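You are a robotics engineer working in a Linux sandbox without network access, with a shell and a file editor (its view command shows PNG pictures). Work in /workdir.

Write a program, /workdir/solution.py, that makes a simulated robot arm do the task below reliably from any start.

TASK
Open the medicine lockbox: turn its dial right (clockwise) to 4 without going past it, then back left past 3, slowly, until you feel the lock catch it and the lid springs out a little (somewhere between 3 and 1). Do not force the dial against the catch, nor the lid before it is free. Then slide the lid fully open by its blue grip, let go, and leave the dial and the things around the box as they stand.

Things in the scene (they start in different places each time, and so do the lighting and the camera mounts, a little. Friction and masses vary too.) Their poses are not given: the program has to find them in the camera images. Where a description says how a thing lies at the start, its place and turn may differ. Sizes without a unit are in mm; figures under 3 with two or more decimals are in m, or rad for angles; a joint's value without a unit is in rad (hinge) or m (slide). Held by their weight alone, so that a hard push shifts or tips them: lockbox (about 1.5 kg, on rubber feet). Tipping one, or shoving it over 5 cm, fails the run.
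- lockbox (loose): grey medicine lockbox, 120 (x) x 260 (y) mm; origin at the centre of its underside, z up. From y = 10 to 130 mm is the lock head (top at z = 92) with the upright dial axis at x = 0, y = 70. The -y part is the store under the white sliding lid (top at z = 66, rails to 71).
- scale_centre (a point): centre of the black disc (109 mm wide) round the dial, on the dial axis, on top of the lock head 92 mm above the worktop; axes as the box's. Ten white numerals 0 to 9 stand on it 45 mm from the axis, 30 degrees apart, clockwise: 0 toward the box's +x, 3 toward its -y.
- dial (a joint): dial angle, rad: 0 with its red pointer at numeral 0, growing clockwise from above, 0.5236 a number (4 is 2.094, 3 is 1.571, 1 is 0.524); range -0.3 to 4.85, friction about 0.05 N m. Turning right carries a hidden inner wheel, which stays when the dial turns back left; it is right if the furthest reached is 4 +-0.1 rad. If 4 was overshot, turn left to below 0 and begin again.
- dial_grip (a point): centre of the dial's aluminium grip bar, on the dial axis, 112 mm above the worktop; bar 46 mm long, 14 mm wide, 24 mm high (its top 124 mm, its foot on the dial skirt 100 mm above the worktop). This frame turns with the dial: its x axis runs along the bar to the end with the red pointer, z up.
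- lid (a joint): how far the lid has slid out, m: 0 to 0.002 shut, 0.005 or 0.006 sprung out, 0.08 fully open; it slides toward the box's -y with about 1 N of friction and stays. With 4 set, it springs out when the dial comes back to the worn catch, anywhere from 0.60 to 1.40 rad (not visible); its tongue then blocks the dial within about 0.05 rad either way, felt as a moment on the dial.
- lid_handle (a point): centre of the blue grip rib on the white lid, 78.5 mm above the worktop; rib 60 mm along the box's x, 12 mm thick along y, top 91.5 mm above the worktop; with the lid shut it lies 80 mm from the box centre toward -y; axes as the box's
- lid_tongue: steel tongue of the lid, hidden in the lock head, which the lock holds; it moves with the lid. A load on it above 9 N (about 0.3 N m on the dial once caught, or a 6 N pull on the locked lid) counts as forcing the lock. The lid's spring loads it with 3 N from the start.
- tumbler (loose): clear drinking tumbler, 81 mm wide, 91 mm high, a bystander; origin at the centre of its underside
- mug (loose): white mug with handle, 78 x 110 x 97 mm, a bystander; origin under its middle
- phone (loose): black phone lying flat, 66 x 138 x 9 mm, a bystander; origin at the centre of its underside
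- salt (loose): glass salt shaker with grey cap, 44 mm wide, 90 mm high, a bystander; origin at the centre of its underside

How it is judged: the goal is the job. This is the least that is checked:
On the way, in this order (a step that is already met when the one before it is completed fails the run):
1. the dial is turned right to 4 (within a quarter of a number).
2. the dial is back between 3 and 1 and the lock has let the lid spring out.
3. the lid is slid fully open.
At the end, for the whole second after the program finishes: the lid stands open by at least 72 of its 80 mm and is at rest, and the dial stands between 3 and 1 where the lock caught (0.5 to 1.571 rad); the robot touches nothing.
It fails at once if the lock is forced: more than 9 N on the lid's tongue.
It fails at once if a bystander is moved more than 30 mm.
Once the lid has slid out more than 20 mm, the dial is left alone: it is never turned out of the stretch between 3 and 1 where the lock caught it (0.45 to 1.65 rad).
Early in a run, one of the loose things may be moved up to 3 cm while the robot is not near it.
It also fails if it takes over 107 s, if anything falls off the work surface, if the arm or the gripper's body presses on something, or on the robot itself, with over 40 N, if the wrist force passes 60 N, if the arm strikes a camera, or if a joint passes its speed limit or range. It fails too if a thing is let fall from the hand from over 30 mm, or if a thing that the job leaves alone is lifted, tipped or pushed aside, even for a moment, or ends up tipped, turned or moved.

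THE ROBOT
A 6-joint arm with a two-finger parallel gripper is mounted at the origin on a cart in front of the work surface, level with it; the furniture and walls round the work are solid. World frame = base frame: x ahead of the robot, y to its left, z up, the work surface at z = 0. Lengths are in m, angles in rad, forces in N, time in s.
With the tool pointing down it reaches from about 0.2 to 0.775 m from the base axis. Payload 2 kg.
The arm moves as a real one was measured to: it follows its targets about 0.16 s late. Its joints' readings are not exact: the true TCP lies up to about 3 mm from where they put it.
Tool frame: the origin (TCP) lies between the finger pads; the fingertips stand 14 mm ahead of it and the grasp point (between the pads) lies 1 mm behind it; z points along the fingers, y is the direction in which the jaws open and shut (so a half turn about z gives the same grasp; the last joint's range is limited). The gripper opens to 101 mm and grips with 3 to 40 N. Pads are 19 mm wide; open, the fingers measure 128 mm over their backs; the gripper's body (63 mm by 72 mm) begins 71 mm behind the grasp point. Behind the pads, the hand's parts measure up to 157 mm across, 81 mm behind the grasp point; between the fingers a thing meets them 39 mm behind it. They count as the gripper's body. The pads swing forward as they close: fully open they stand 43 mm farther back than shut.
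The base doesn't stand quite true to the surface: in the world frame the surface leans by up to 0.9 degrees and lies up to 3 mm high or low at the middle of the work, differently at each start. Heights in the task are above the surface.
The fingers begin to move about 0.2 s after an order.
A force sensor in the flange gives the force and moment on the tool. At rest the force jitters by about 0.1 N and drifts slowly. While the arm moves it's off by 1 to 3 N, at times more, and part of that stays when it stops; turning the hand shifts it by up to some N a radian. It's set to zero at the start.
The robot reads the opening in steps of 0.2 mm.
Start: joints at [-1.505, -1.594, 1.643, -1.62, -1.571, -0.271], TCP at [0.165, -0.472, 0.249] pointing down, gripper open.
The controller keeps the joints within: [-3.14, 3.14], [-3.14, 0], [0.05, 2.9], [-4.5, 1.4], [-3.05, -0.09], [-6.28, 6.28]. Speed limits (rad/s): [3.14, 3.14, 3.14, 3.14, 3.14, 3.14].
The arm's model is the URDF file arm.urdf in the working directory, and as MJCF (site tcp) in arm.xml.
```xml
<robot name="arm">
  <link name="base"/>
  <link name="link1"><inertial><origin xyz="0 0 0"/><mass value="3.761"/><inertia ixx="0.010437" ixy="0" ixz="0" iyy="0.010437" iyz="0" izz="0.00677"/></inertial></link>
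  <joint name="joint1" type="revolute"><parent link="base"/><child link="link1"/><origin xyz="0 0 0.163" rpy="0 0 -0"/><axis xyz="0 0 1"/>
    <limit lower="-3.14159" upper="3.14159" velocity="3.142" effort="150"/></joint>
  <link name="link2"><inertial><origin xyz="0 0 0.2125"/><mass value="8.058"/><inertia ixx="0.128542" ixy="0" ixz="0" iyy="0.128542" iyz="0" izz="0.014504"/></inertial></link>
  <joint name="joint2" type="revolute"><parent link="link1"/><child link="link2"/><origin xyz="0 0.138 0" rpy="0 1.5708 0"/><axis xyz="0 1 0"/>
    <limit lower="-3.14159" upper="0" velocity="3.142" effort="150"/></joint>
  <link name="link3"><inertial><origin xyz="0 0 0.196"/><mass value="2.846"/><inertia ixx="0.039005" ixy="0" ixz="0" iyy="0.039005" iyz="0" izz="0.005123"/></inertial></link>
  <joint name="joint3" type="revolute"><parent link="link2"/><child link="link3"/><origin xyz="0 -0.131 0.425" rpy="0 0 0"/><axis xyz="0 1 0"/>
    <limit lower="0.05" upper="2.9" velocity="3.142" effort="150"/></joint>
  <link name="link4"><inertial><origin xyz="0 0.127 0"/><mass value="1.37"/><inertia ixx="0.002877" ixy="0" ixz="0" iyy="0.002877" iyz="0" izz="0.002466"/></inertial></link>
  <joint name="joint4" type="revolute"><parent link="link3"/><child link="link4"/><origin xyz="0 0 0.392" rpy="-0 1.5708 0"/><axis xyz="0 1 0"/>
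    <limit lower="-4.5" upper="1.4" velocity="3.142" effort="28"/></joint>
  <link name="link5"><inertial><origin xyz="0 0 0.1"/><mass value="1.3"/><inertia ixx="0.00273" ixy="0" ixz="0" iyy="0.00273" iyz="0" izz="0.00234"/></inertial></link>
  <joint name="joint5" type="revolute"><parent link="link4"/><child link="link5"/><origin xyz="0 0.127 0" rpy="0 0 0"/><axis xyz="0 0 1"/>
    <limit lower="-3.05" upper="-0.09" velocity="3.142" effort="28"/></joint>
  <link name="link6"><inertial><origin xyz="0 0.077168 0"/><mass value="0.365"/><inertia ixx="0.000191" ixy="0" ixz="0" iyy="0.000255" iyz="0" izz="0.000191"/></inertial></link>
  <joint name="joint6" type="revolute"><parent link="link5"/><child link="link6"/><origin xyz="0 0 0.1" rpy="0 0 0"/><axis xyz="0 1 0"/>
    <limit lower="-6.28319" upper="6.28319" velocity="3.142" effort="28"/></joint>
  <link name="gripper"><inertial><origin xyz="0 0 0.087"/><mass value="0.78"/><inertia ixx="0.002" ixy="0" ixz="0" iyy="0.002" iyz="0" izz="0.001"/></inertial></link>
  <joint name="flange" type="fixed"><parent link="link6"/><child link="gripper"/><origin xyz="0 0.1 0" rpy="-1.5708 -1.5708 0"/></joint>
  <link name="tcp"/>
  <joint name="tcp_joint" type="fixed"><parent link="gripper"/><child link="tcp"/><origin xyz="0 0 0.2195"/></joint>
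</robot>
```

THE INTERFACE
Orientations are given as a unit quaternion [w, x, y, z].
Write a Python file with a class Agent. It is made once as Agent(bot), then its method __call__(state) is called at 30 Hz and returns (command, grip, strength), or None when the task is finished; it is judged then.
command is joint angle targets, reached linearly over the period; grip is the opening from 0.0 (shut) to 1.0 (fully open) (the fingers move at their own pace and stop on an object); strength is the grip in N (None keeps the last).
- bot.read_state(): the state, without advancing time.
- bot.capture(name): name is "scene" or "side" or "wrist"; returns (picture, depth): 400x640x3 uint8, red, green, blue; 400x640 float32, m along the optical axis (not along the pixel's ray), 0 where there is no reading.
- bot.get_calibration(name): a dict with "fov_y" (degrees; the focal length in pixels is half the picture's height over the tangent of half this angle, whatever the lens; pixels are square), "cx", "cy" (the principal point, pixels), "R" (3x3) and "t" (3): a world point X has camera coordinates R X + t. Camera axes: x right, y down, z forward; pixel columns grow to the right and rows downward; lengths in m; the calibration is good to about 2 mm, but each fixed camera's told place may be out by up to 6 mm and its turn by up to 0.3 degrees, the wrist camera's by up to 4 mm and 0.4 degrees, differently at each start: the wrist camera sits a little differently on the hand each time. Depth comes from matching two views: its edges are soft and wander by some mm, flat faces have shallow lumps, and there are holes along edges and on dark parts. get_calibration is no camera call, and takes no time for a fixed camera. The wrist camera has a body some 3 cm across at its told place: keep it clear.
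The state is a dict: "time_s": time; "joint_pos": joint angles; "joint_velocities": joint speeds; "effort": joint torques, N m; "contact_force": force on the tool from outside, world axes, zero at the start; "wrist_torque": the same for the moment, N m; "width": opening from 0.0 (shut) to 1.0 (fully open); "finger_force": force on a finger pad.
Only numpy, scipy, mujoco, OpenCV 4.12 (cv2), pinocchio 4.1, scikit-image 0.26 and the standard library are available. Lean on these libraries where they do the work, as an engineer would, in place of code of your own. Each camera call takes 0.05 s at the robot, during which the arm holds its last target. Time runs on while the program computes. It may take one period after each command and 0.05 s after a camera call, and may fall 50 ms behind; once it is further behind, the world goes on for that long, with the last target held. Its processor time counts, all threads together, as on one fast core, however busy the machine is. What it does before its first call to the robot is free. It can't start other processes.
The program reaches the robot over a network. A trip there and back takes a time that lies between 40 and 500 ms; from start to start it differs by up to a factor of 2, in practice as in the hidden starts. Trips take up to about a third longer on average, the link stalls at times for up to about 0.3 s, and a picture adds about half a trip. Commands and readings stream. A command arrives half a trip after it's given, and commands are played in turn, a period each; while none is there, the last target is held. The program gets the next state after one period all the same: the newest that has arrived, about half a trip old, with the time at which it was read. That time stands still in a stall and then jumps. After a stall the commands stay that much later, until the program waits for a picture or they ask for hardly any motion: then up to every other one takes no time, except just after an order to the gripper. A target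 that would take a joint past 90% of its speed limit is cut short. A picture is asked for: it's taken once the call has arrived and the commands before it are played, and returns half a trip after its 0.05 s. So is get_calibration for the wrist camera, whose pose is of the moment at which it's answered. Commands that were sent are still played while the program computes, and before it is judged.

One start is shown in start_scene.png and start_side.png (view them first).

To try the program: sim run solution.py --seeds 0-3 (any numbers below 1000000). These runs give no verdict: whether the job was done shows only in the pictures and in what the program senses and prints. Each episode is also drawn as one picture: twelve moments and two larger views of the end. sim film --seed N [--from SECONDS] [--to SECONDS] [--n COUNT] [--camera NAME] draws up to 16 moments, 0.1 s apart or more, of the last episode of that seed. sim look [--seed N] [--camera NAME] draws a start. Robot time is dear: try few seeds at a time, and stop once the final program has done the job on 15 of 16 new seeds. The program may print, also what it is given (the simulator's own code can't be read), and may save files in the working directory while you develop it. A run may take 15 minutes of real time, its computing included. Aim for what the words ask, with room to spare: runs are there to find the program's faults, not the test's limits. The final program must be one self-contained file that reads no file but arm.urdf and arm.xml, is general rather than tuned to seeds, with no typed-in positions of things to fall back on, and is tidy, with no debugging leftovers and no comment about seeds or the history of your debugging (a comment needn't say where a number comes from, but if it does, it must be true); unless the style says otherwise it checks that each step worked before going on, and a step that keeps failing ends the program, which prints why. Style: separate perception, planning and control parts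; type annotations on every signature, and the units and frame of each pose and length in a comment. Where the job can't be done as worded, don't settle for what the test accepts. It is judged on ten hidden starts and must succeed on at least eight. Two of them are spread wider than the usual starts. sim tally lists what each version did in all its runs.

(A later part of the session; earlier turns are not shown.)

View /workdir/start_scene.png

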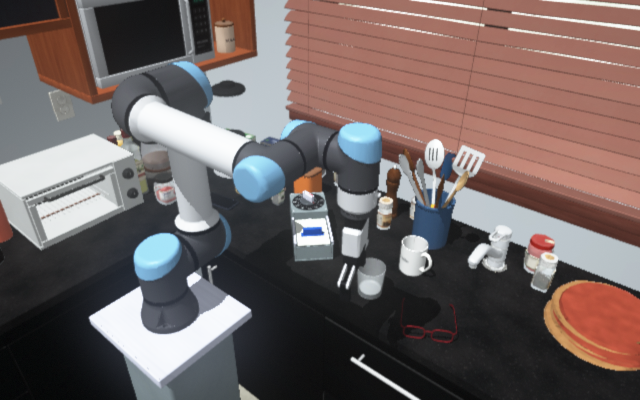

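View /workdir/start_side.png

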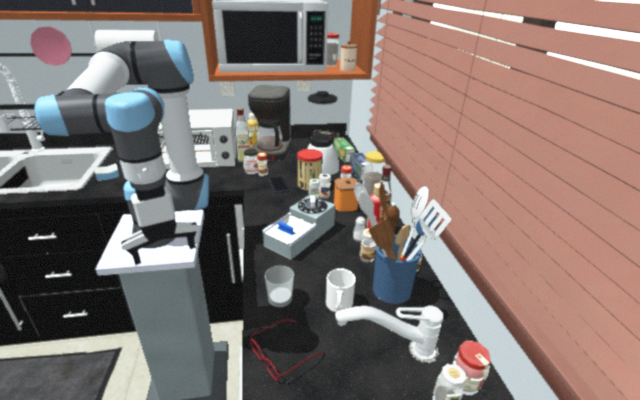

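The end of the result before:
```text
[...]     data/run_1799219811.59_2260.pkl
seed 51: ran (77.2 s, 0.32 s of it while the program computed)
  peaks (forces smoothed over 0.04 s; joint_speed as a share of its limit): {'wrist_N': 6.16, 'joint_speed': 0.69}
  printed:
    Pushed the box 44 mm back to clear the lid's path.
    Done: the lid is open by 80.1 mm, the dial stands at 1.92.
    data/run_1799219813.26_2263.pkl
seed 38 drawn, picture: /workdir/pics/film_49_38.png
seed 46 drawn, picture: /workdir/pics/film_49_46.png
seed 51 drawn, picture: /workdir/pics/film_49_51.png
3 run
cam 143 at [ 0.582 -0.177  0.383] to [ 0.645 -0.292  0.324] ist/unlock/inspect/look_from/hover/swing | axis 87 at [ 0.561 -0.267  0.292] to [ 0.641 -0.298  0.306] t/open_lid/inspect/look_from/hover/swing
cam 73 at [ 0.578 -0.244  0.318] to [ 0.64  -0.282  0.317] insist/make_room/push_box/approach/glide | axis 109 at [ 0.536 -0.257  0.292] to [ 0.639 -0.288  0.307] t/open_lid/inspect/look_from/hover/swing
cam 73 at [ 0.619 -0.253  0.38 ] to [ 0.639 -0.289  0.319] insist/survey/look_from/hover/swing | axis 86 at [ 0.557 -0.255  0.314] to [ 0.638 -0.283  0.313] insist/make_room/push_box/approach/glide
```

View /workdir/pics/film_49_38.png

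View /workdir/b.png

```bash
cd /workdir; python plot.py $(ls data/run_*2259*) >/dev/null; sed -n 1,480p solution.py
```

View /workdir/a.png

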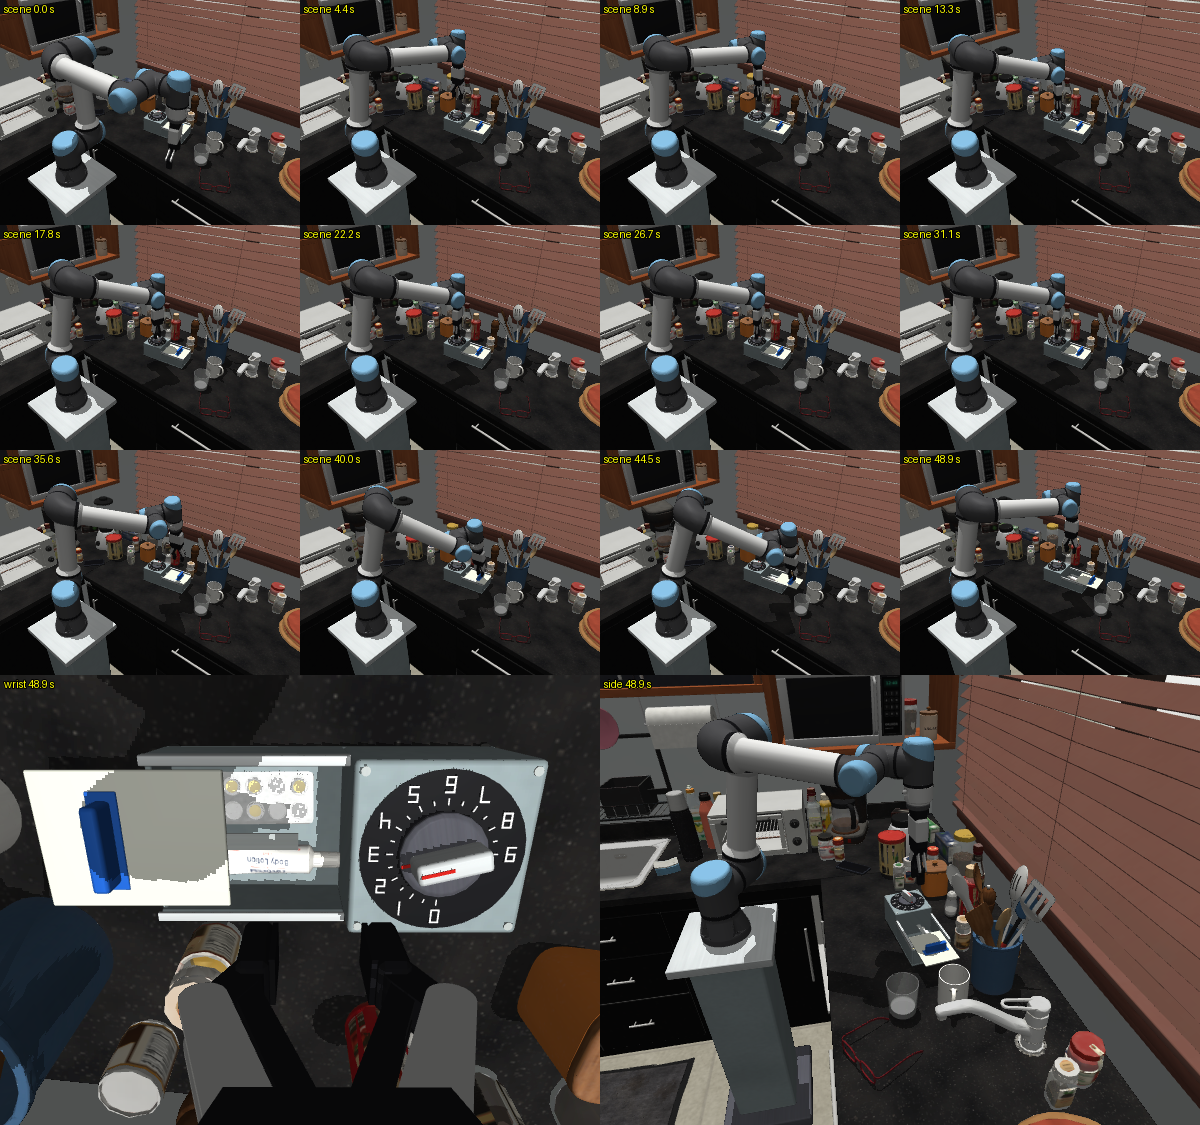

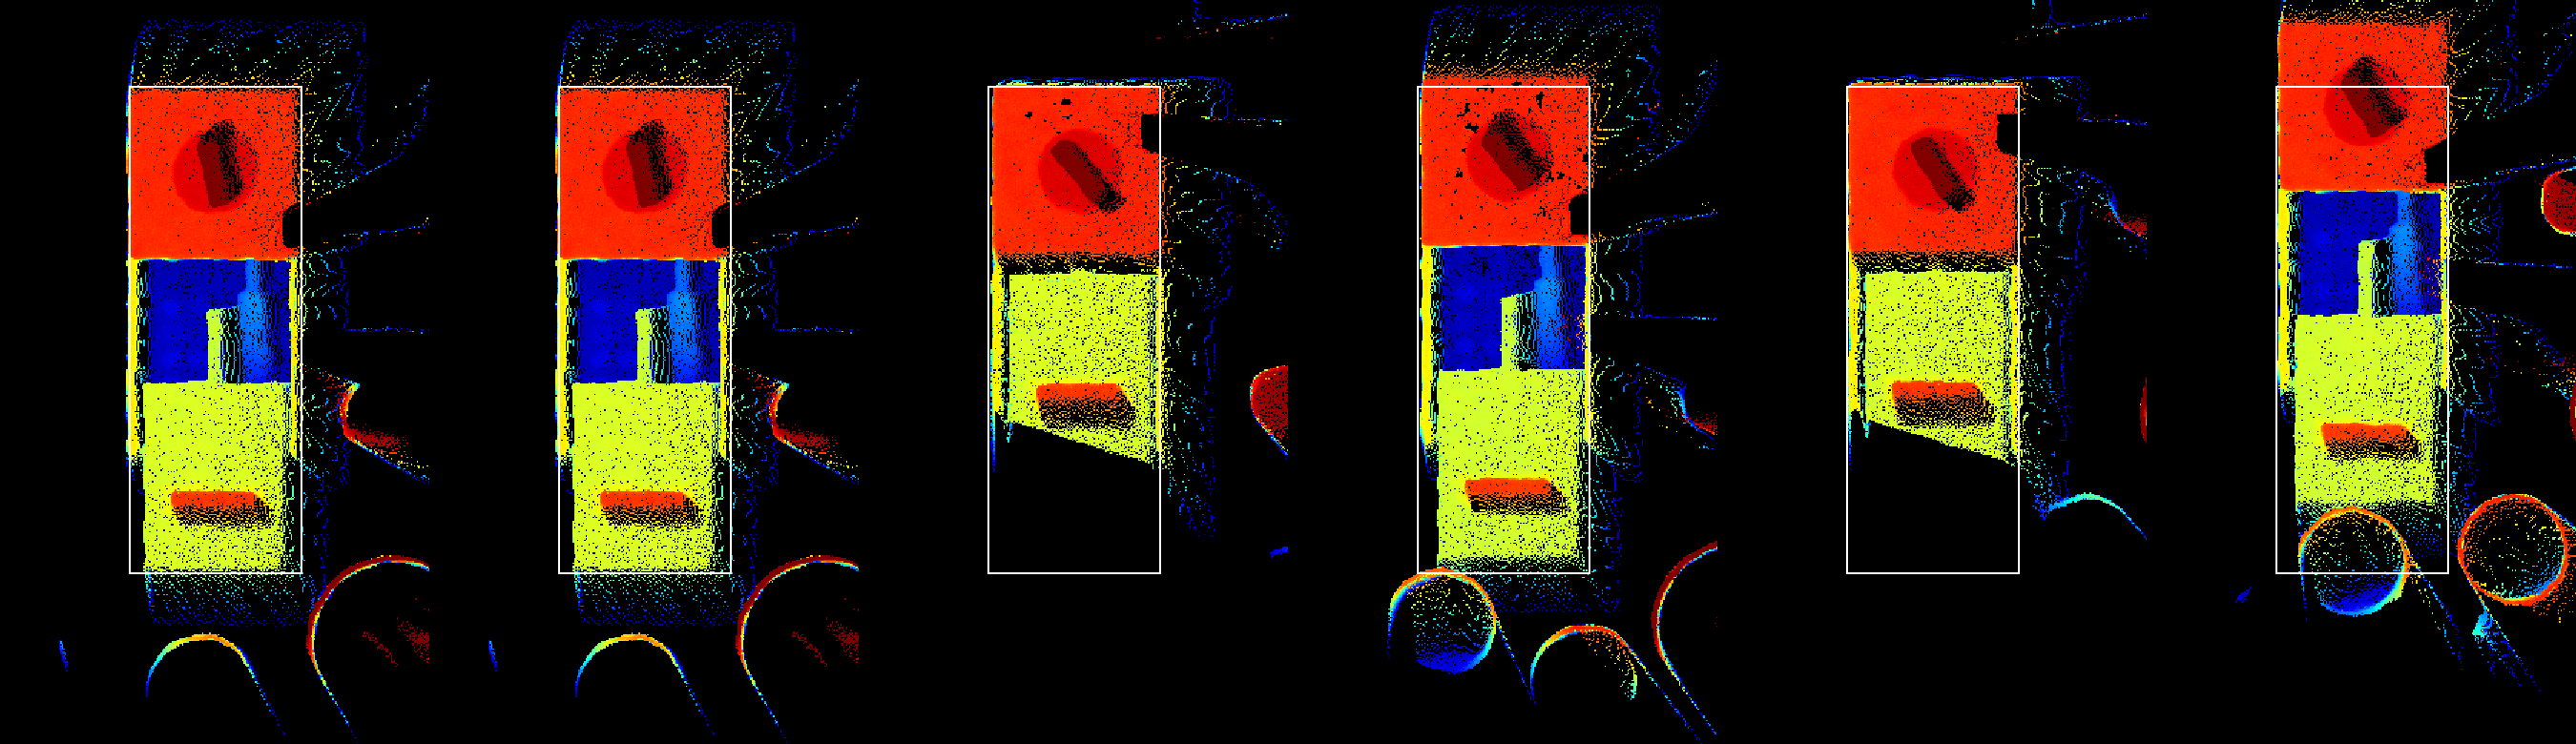

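```text
"""Open the medicine lockbox: dial right to 4, back left to the catch, slide the lid open.

If something stands in the lid's path, the box is first pushed back a few cm to clear it.

Units are m, rad, N, N m and s throughout. Frames:
  world  the robot's base frame.
  dial   origin at the centre of the black scale, axes as the box's: x toward numeral 0,
         -y toward the lid, z up the dial axis. It does not turn with the dial.
  tool   origin at the TCP, z along the fingers, y across the jaws, x toward the wrist camera.
Dial angles and hand headings are both measured clockwise, seen from above, from numeral 0.
"""
from __future__ import annotations

from dataclasses import dataclass
from typing import Any, Callable, Generator, Optional, TypeVar

import cv2
import mujoco
import numpy as np
from scipy.optimize import least_squares
from scipy.spatial import cKDTree
from scipy.spatial.transform import Rotation

Array = np.ndarray
T = TypeVar("T")
Steps = Generator[None, None, T]  # a procedure that yields once per control period

# The lockbox. Heights are m above the worktop, other lengths m in the dial frame.
SCALE_HEIGHT = 0.092
SCALE_RADIUS = 0.0545
SKIRT_HEIGHT = 0.100
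BAR_HEIGHT = 0.124
BAR_WIDTH = 0.014
LID_HEIGHT = 0.066
RIB_HEIGHT = 0.0915
RIB_WIDTH = 0.012
RIB_DISTANCE = 0.150  # from the dial axis to the rib of the shut lid
LID_END = 0.200  # from the dial axis to the far edge of the shut lid
LID_STROKE = 0.080
HEAD_HALF = 0.060  # from the dial axis to each face of the lock head
NUMERAL = np.pi / 6  # rad between two numerals

# The robot.
PERIOD = 1 / 30  # s
JAW_SPAN = 0.101  # m, fully open
FINGERTIP = 0.014  # m ahead of the TCP
PAD_WIDTH = 0.019  # m


class StepFailed(Exception):
    """A step did not work; the message says why."""


@dataclass(frozen=True)
class Pose:
    """A frame in its parent frame: rotation matrix and origin (m)."""

    rot: Array
    pos: Array

    def __matmul__(self, other: Pose) -> Pose:
        return Pose(self.rot @ other.rot, self.apply(other.pos))

    def inverse(self) -> Pose:
        return Pose(self.rot.T, -self.rot.T @ self.pos)

    def apply(self, points: Array) -> Array:
        """Points (..., 3; m) of this frame, given in the parent frame."""
        return points @ self.rot.T + self.pos


def unit(vector: Array) -> Array:
    return vector / np.linalg.norm(vector)


def wrap(angle: float) -> float:
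    """The same angle within -pi to pi (rad)."""
    return float((angle + np.pi) % (2 * np.pi) - np.pi)


def dial_angle(direction: Array) -> float:
    """The angle (rad) of a direction in the dial frame; it wraps in the gap between 9 and 0."""
    middle = 4.5 * NUMERAL
    return wrap(np.arctan2(-direction[1], direction[0]) - middle) + middle


def frame_from(origin: Array, up: Array, along_y: Array) -> Pose:
    """The frame at origin (m) with z along up and y as near to along_y as can be."""
    z = unit(up)
    x = unit(np.cross(along_y, z))
    return Pose(np.column_stack([x, np.cross(z, x), z]), origin)


# ------------------------------------------------------------------------------ perception


def told_camera_pose(calibration: dict[str, Any]) -> Pose:
    """The camera frame in the world frame (m)."""
    return Pose(np.asarray(calibration["R"]), np.asarray(calibration["t"])).inverse()


class View:
    """A colour and depth picture, with the camera's pose in the world frame (m)."""

    def __init__(self, rgb: Array, depth: Array, calibration: dict[str, Any], pose: Pose) -> None:
        self.rgb, self.depth, self.pose = rgb, depth, pose
        self.focal = depth.shape[0] / 2 / np.tan(np.radians(calibration["fov_y"]) / 2)  # pixels
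        self.principal = np.array([calibration["cx"], calibration["cy"]])  # pixels

    def project(self, points: Array) -> tuple[Array, Array]:
        """Pixels (column, row) and depths (m) of world points (m)."""
        local = self.pose.inverse().apply(points)
        return local[..., :2] / local[..., 2:] * self.focal + self.principal, local[..., 2]

    def rays(self, pixels: Array) -> Array:
        """World directions through the pixels, scaled to unit depth."""
        flat = (pixels - self.principal) / self.focal
        return np.concatenate([flat, np.ones_like(flat[..., :1])], axis=-1) @ self.pose.rot.T

    def points(self, mask: Array) -> Array:
        """World points (m) of the masked pixels that have a depth reading."""
        rows, columns = np.nonzero(mask & (self.depth > 0))
        return self.pose.pos + self.rays(np.column_stack([columns, rows])) * self.depth[rows, columns, None]

    def on_plane(self, pixels: Array, frame: Pose, z: float) -> Array:
        """Where the pixels' rays meet the plane at height z (m) of a frame; m in that frame."""
        eye = frame.inverse().apply(self.pose.pos)
        rays = self.rays(pixels) @ frame.rot
        return eye + rays * (z - eye[2]) / rays[..., 2:]

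    def blue(self) -> Array:
        hsv = cv2.cvtColor(self.rgb, cv2.COLOR_RGB2HSV)
        return cv2.inRange(hsv, (100, 80, 45), (128, 255, 255)) > 0

    def redness(self) -> Array:
        """Per pixel, 0 for greys to 1 for pure red."""
        red, green, blue = cv2.split(self.rgb.astype(np.float32))
        return (red - np.maximum(green, blue)) / (red + 20)


@dataclass(frozen=True)
class Sighting:
    """The lockbox as one wrist picture shows it."""

    frame: Pose  # the dial frame in the world frame, m
    lid: float  # m that the lid has slid out
    dial: float  # rad


def find_box(views: list[View]) -> Pose:
    """A rough dial frame (world, m) from the fixed cameras.

    Each blue patch at the rib's height is tried at every turn, for a white lid round it and a
    dark scale beyond it, both at their heights.
    """
    ring = np.arange(12) * NUMERAL
    lid = [(x, y, LID_HEIGHT) for x in np.linspace(-0.04, 0.04, 5) for y in (-0.035, -0.025, 0.05, 0.065, 0.08)]
    scale = [(0.042 * np.cos(a), RIB_DISTANCE + 0.042 * np.sin(a), SCALE_HEIGHT) for a in ring]
    model = np.array(lid + scale)  # m from the worktop under the rib, box axes
    turns = Rotation.from_euler("z", np.arange(0, 360, 3), degrees=True).as_matrix()
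    turned = np.einsum("tij,nj->tni", turns, model)

    def agreement(view: View, points: Array) -> Array:
        pixels, depths = view.project(points)
        last = np.array(view.depth.shape[::-1]) - 1
        columns, rows = np.moveaxis(np.clip(np.rint(pixels).astype(int), 0, last), -1, 0)
        there = np.abs(view.depth[rows, columns] - depths) < 0.03
        white = view.rgb[rows, columns].min(axis=-1) / 255
        lid_score = (there & (white > 0.42))[:, :len(lid)].mean(axis=1)
        return (lid_score + (there * (1 - white))[:, len(lid):].mean(axis=1)) / 2

    best_score, best = 0.5, None
    for view in views:
        count, labels, stats, centres = cv2.connectedComponentsWithStats(view.blue().astype(np.uint8))
        for label in range(1, count):
            if not 15 <= stats[label, cv2.CC_STAT_AREA] <= 600:
                continue
            patch = view.points(labels == label)
            if len(patch) == 0 or not LID_HEIGHT - 0.025 < np.median(patch[:, 2]) < RIB_HEIGHT + 0.025:
                continue
            world = Pose(np.eye(3), np.zeros(3))
            foot = view.on_plane(centres[label], world, (LID_HEIGHT + RIB_HEIGHT) / 2) * [1, 1, 0]
            scores = np.array([agreement(other, turned + foot) for other in views])
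            score = scores.max(axis=0) + 0.3 * scores.min(axis=0)  # one view may be blocked
            if score.max() > best_score:
                turn = Rotation.from_matrix(turns[score > 0.9 * score.max()]).mean().as_matrix()
                best_score, best = score.max(), Pose(turn, foot + turn @ [0, RIB_DISTANCE, SCALE_HEIGHT])
    if best is None:
        raise StepFailed("the fixed cameras do not show the lockbox")
    return best


def find_clutter(views: list[View], centre: Array) -> Array:
    """Points (world, m) of the things round centre (world, m) that stand taller than the box."""
    points = np.vstack([view.points(view.depth < 2.5) for view in views])
    points = points[(points[:, 2] > 0.15) & (points[:, 2] < 0.55)]
    points = points[np.linalg.norm(points[:, :2] - centre[:2], axis=1) < 0.4]
    sixth_nearest = cKDTree(points).query(points, [6])[0][:, 0]
    return points[sixth_nearest < 0.009]  # without the stray points along depth edges


def fit_worktop(points: Array, guess: Pose) -> Pose:
    """The guessed dial frame, laid level with the worktop among the points (all world, m)."""
    local = guess.inverse().apply(points) + [0, 0, SCALE_HEIGHT]
    local = local[(np.abs(local[:, 2]) < 0.02) & (np.hypot(local[:, 0], local[:, 1]) < 0.3)][::7]
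    if len(local) < 300:
        raise StepFailed("too little of the worktop is in view")
    design = np.column_stack([local[:, :2], np.ones(len(local))])
    plane = np.array([0, 0, np.median(local[:, 2])])
    for band in (0.006, 0.004, 0.002, 0.002):  # m
        near = np.abs(design @ plane - local[:, 2]) < band
        plane = np.linalg.lstsq(design[near], local[near, 2], rcond=None)[0]
    up = guess.rot @ [-plane[0], -plane[1], 1]
    return frame_from(guess.apply(np.array([0, 0, plane[2]])), up, guess.rot[:, 1])


def fit_scale_rim(view: View, frame: Pose) -> tuple[Pose, float]:
    """The frame (world, m) shifted in its plane to the centre of the black scale's rim, and the
    rim's measured radius (m)."""
    grey = np.log(cv2.cvtColor(view.rgb, cv2.COLOR_RGB2GRAY).astype(np.float32) + 30)
    angles = np.linspace(0, 2 * np.pi, 180, endpoint=False)
    spokes = np.column_stack([np.cos(angles), np.sin(angles), np.zeros_like(angles)])
    for reach in (0.004, 0.0025):  # m searched on either side of the expected rim
        radii = SCALE_RADIUS + np.arange(-reach, reach, 0.0001)
        pixels = view.project(frame.apply(spokes[:, None] * radii[:, None]))[0].astype(np.float32)
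        profiles = cv2.remap(grey, pixels[..., 0], pixels[..., 1], cv2.INTER_LINEAR)
        rise = profiles[:, 10:] - profiles[:, :-10]
        rim = (spokes[:, :2] * radii[5:-5][rise.argmax(axis=1), None])[rise.max(axis=1) > 0.15]
        if len(rim) < 70:
            raise StepFailed("the rim of the scale is not in view")
        fit = least_squares(lambda c: np.linalg.norm(rim - c[:2], axis=1) - c[2], [0, 0, SCALE_RADIUS],
                            loss="cauchy", f_scale=0.0003, x_scale=0.001)
        frame = Pose(frame.rot, frame.apply(np.array([fit.x[0], fit.x[1], 0])))
    if np.sum(np.abs(fit.fun) < 0.0006) < 60 or abs(fit.x[2] - SCALE_RADIUS) > 0.002:
        raise StepFailed("what the wrist camera shows is not the scale's rim")
    return frame, float(fit.x[2])


def align_to_ticks(view: View, frame: Pose) -> Pose:
    """The frame (world, m), turned onto the scale's ticks; it must be within 7 degrees already."""
    angles = np.radians(np.arange(-7.5, 277.5, 0.25))
    spokes = np.column_stack([np.cos(angles), -np.sin(angles), np.zeros_like(angles)])
    radii = np.linspace(0.033, 0.035, 5)
    pixels = view.project(frame.apply(spokes[None] * radii[:, None, None]))[0].astype(np.float32)
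    grey = cv2.cvtColor(view.rgb, cv2.COLOR_RGB2GRAY).astype(np.float32)
    ring = cv2.remap(grey, pixels[..., 0], pixels[..., 1], cv2.INTER_LINEAR).mean(axis=0, keepdims=True)
    ticks = cv2.morphologyEx(ring, cv2.MORPH_TOPHAT, np.ones((1, 25), np.uint8))[0]
    phase = np.sum(ticks * np.exp(24j * angles))  # a tick every half numeral
    if abs(phase) < 0.5 * ticks.sum():
        raise StepFailed("the scale's ticks are not in view")
    return Pose(frame.rot @ Rotation.from_euler("z", -np.angle(phase) / 24).as_matrix(), frame.pos)


def top_centre(view: View, mask: Array, frame: Pose, height: float, near: Array, reach: float) -> Array:
    """Centre (m, in frame, at z = 0) of the flat top at height (m above the worktop) within
    reach (m) of the xy place near (m, in frame), among the masked pixels."""
    local = frame.inverse().apply(view.points(mask))
    local = local[np.abs(local[:, 2] + SCALE_HEIGHT - height) < 0.005]
    for radius in (reach, 0.04):
        top = local[np.linalg.norm(local[:, :2] - near, axis=1) < radius]
        if len(top) < 150:
            raise StepFailed(f"the wrist camera shows no grip {height * 1000:.0f} mm above the worktop")
        near = np.median(top[:, :2], axis=0)
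    top = top[top[:, 2] > np.percentile(top[:, 2], 75) - 0.003]
    # The patch of a level face that one pixel covers grows with the cube of its depth.
    areas = view.project(frame.apply(top))[1] ** 3
    return np.average(top, axis=0, weights=areas) * [1, 1, 0]


def read_dial(view: View, frame: Pose) -> float:
    """The dial angle (rad) from the red line on top of the bar; frame is the dial frame (world, m)."""
    redness = view.redness()
    rows, columns = np.nonzero(redness > 0.2)
    pixels = np.column_stack([columns, rows]).astype(float)
    line = view.on_plane(pixels, frame, BAR_HEIGHT - SCALE_HEIGHT)[:, :2]
    near = np.linalg.norm(line, axis=1) < 0.024
    line, weights = line[near], redness[rows, columns][near]
    if len(line) < 15:
        raise StepFailed("the dial's red pointer is not in view")
    # The line runs outward from the axis; the red mark on the skirt may show beside it.
    outward = unit(np.median(line, axis=0))
    on_line = np.abs(line @ [-outward[1], outward[0]]) < 0.0025
    along = np.linalg.eigh(np.cov(line[on_line].T, aweights=weights[on_line]))[1][:, -1]
    if abs(along @ outward) < np.cos(0.2):
        raise StepFailed("the red line seen on the dial does not run through its axis")
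    return dial_angle(along * np.sign(along @ outward))


def locate_scale(view: View, guess: Pose) -> tuple[Pose, float]:
    """A rough dial frame (world, m) centred and levelled by a wrist picture, its turn kept, and
    the scale's measured radius (m)."""
    points = view.points(view.depth < 0.6)
    frame = fit_worktop(points, guess)
    bar = top_centre(view, view.depth < 0.4, frame, BAR_HEIGHT, np.zeros(2), 0.07)
    frame = Pose(frame.rot, frame.apply(bar))
    local = frame.inverse().apply(points)
    on_scale = (np.abs(np.hypot(local[:, 0], local[:, 1]) - 0.045) < 0.008) & (np.abs(local[:, 2]) < 0.006)
    if on_scale.sum() < 200:
        raise StepFailed("there is no scale round the dial's grip")
    level = np.median(local[on_scale, 2])
    return fit_scale_rim(view, Pose(frame.rot, frame.apply(np.array([0, 0, level]))))


def sight_box(view: View, guess: Pose) -> Sighting:
    """Measure the box in a wrist picture of all of it, given a rough dial frame (world, m)."""
    frame, radius = locate_scale(view, guess)
    mid_stroke = np.array([0, -RIB_DISTANCE - LID_STROKE / 2])
    rib = top_centre(view, view.blue(), frame, RIB_HEIGHT, mid_stroke, 0.1)
    frame = align_to_ticks(view, frame_from(frame.pos, frame.rot[:, 2], frame.rot @ -rib))
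    # The scale's known size takes the depth reading's gain error out of the rib's distance.
    lid = float(np.linalg.norm(rib) * SCALE_RADIUS / radius - RIB_DISTANCE)
    return Sighting(frame, lid, read_dial(view, frame))


def room_beyond(view: View, frame: Pose, edge: float, half_width: float, lowest: float) -> float:
    """The free length (m, up to 0.1) of a lane that leads away from the dial along the box's y.

    The lane begins at y = edge and spans x = +-half_width (m, in the dial frame), and takes in
    what stands higher than lowest (m above the worktop).
    """
    local = frame.inverse().apply(view.points(view.depth < 0.6))
    height, beyond = local[:, 2] + SCALE_HEIGHT, (local[:, 1] - edge) * np.sign(edge)
    lane = (np.abs(local[:, 0]) < half_width) & (beyond > 0.008) & (height > lowest) & (height < 0.15)
    # Stray points along depth edges are sparse; a real surface fills its 3 mm cubes.
    cubes = np.floor(local[lane] / 0.003).astype(int)
    _, cube, counts = np.unique(cubes, axis=0, return_inverse=True, return_counts=True)
    solid = np.sort(beyond[lane][counts[cube.ravel()] >= 5])
    return min(float(solid[10]), 0.1) if len(solid) > 30 else 0.1


def merge_opposite(first: Pose, second: Pose) -> Pose:
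    """The dial frame (world, m) from two sightings half a turn of the hand apart, in which the
    wrist camera's sideways and tilt errors have opposite signs."""
    return Pose(Rotation.from_matrix([first.rot, second.rot]).mean().as_matrix(), (first.pos + second.pos) / 2)


# -------------------------------------------------------------------------------- planning


class Kinematics:
    """Between joint angles (rad) and the tool frame in the world frame (m)."""

    def __init__(self) -> None:
        self.model = mujoco.MjModel.from_xml_path("arm.xml")
        self.data = mujoco.MjData(self.model)
        self.site = self.model.site("tcp").id

    def forward(self, joints: Array) -> Pose:
        self.data.qpos[:] = joints
        mujoco.mj_kinematics(self.model, self.data)
        return Pose(self.data.site_xmat[self.site].reshape(3, 3).copy(), self.data.site_xpos[self.site].copy())

    def inverse(self, goal: Pose, start: Array) -> Array:
        """The joint angles for goal on the branch of start."""
        joints, jacobian = start.copy(), np.zeros((6, 6))
        low, high = self.model.jnt_range.T
        for _ in range(100):
            tool = self.forward(joints)
            error = np.concatenate([goal.pos - tool.pos, Rotation.from_matrix(goal.rot @ tool.rot.T).as_rotvec()])
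            if np.abs(error).max() < 1e-6 and np.all((low < joints) & (joints < high)):
                return joints
            mujoco.mj_comPos(self.model, self.data)
            mujoco.mj_jacSite(self.model, self.data, jacobian[:3], jacobian[3:], self.site)
            step = np.linalg.solve(jacobian.T @ jacobian + 1e-6 * np.eye(6), jacobian.T @ error)
            joints += step / max(1.0, np.abs(step).max() / 0.3)
        raise StepFailed(f"the arm cannot reach {goal.pos.round(3)}")

    def far_inverse(self, goal: Pose, start: Array) -> Array:
        """As inverse, for a far goal; the last joint is left room for half a turn either way."""
        here = self.forward(start)
        swing = wrap(np.arctan2(goal.pos[1], goal.pos[0]) - np.arctan2(here.pos[1], here.pos[0]))
        joints = self.inverse(goal, start + [swing, 0, 0, 0, 0, 0])
        joints[5] = wrap(joints[5] - 0.5) + 0.5
        return joints


def hand_pose(frame: Pose, heading: float, height: float, out: float = 0.0, lean: float = 0.0) -> Pose:
    """The tool (world, m) pointing down the dial axis with its x axis at heading (rad), the TCP
    at height (m above the worktop) and out (m) from the dial axis toward the lid. The wrist
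    leans toward the heading by lean (rad)."""
    turn = Rotation.from_euler("ZY", [-heading, lean]).as_matrix() @ np.diag([1.0, -1.0, -1.0])
    return frame @ Pose(turn, np.array([0, -out, height - SCALE_HEIGHT]))


def backed(tool: Pose, distance: float) -> Pose:
    """The tool pose (world, m) drawn back along the fingers by distance (m)."""
    return Pose(tool.rot, tool.pos - distance * tool.rot[:, 2])


def roomiest(paths: list[list[Pose]], clutter: Array, camera: Array) -> int:
    """The index of the first path that keeps well clear of the clutter, else of the clearest.

    The paths are tool poses and the clutter is points (world, m); camera is the wrist camera's
    place in the tool frame (m). The way in and out along the fingers counts as well.
    """
    ample, hand_radius, camera_radius = 0.04, 0.05, 0.03  # m
    hand = [(0, 0, -back) for back in np.arange(0.06, 0.36, 0.02)]
    lens = [camera - [0, 0, back] for back in np.arange(0, 0.12, 0.02)]
    balls = np.array(hand + lens)
    radii = np.repeat([hand_radius, camera_radius], [len(hand), len(lens)])
    tree = cKDTree(clutter)
    gaps = [min(np.min(tree.query(tool.apply(balls))[0] - radii) for tool in path) for path in paths]
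    return int(np.argmax(np.minimum(gaps, ample)))


def near_heading(frame: Pose) -> float:
    """The heading (rad) across the box that keeps the wrist camera on the robot's side."""
    return np.pi if frame.rot[:2, 0] @ frame.pos[:2] > 0 else 0.0


def eased(duration: float) -> Array:
    """Minimum-jerk progress from 0 to 1, one value per period, over duration (s)."""
    count = max(1, int(np.ceil(duration / PERIOD)))
    u = np.arange(1, count + 1) / count
    return u**3 * (10 - 15 * u + 6 * u**2)


# --------------------------------------------------------------------------------- control


class Robot:
    """Moves, grips and looks. Its procedures set the command and yield once per period."""

    JOINT_SPEED = np.array([1.0, 1.0, 1.0, 1.2, 1.2, 2.2])  # rad/s, peak
    PEAK = 1.875  # peak over mean speed of an eased move

    def __init__(self, bot: Any) -> None:
        self.bot = bot
        self.kinematics = Kinematics()
        self.state: dict[str, Any] = bot.read_state()
        self.target = np.array(self.state["joint_pos"])  # rad
        self.opening = JAW_SPAN  # m
        self.strength = 10.0  # N
        self.wrist_lens = bot.get_calibration("wrist")
        self.mount = self.tool().inverse() @ told_camera_pose(self.wrist_lens)  # in the tool frame

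    def tool(self) -> Pose:
        """The tool frame in the world frame (m) as last read."""
        return self.kinematics.forward(self.state["joint_pos"])

    def twist(self) -> float:
        """The moment (N m) on the tool about its own axis; clockwise from above is positive."""
        return float(self.tool().rot[:, 2] @ self.state["wrist_torque"])

    def look_fixed(self, name: str) -> View:
        calibration = self.bot.get_calibration(name)
        return View(*self.bot.capture(name), calibration, told_camera_pose(calibration))

    def look(self) -> View:
        """A wrist picture; the arm must be at rest."""
        rgb, depth = self.bot.capture("wrist")
        self.state = self.bot.read_state()
        return View(rgb, depth, self.wrist_lens, self.tool() @ self.mount)

    def correct_mount(self, seen: Pose, true: Pose) -> None:
        """Shift the camera on the hand so that a frame just seen from here lands on true (world)."""
        tool = self.tool()
        self.mount = tool.inverse() @ true @ seen.inverse() @ tool @ self.mount

    def until(self, done: Callable[[], bool], patience: float) -> Steps[bool]:
        """Hold the command until done() or for patience (s); says whether it was done."""
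        deadline = self.state["time_s"] + patience
        while not done():
            if self.state["time_s"] > deadline:
                return False
            yield
        return True

    def pause(self, duration: float) -> Steps[None]:
        yield from self.until(lambda: False, duration)

    def settle(self) -> Steps[None]:
        """Wait until the readings show the arm at rest on its target."""
        def arrived() -> bool:
            return bool(np.abs(self.state["joint_pos"] - self.target).max() < 0.002
                        and np.abs(self.state["joint_velocities"]).max() < 0.01)

        if not (yield from self.until(arrived, 3.0)):
            raise StepFailed("the arm does not reach its target")
```

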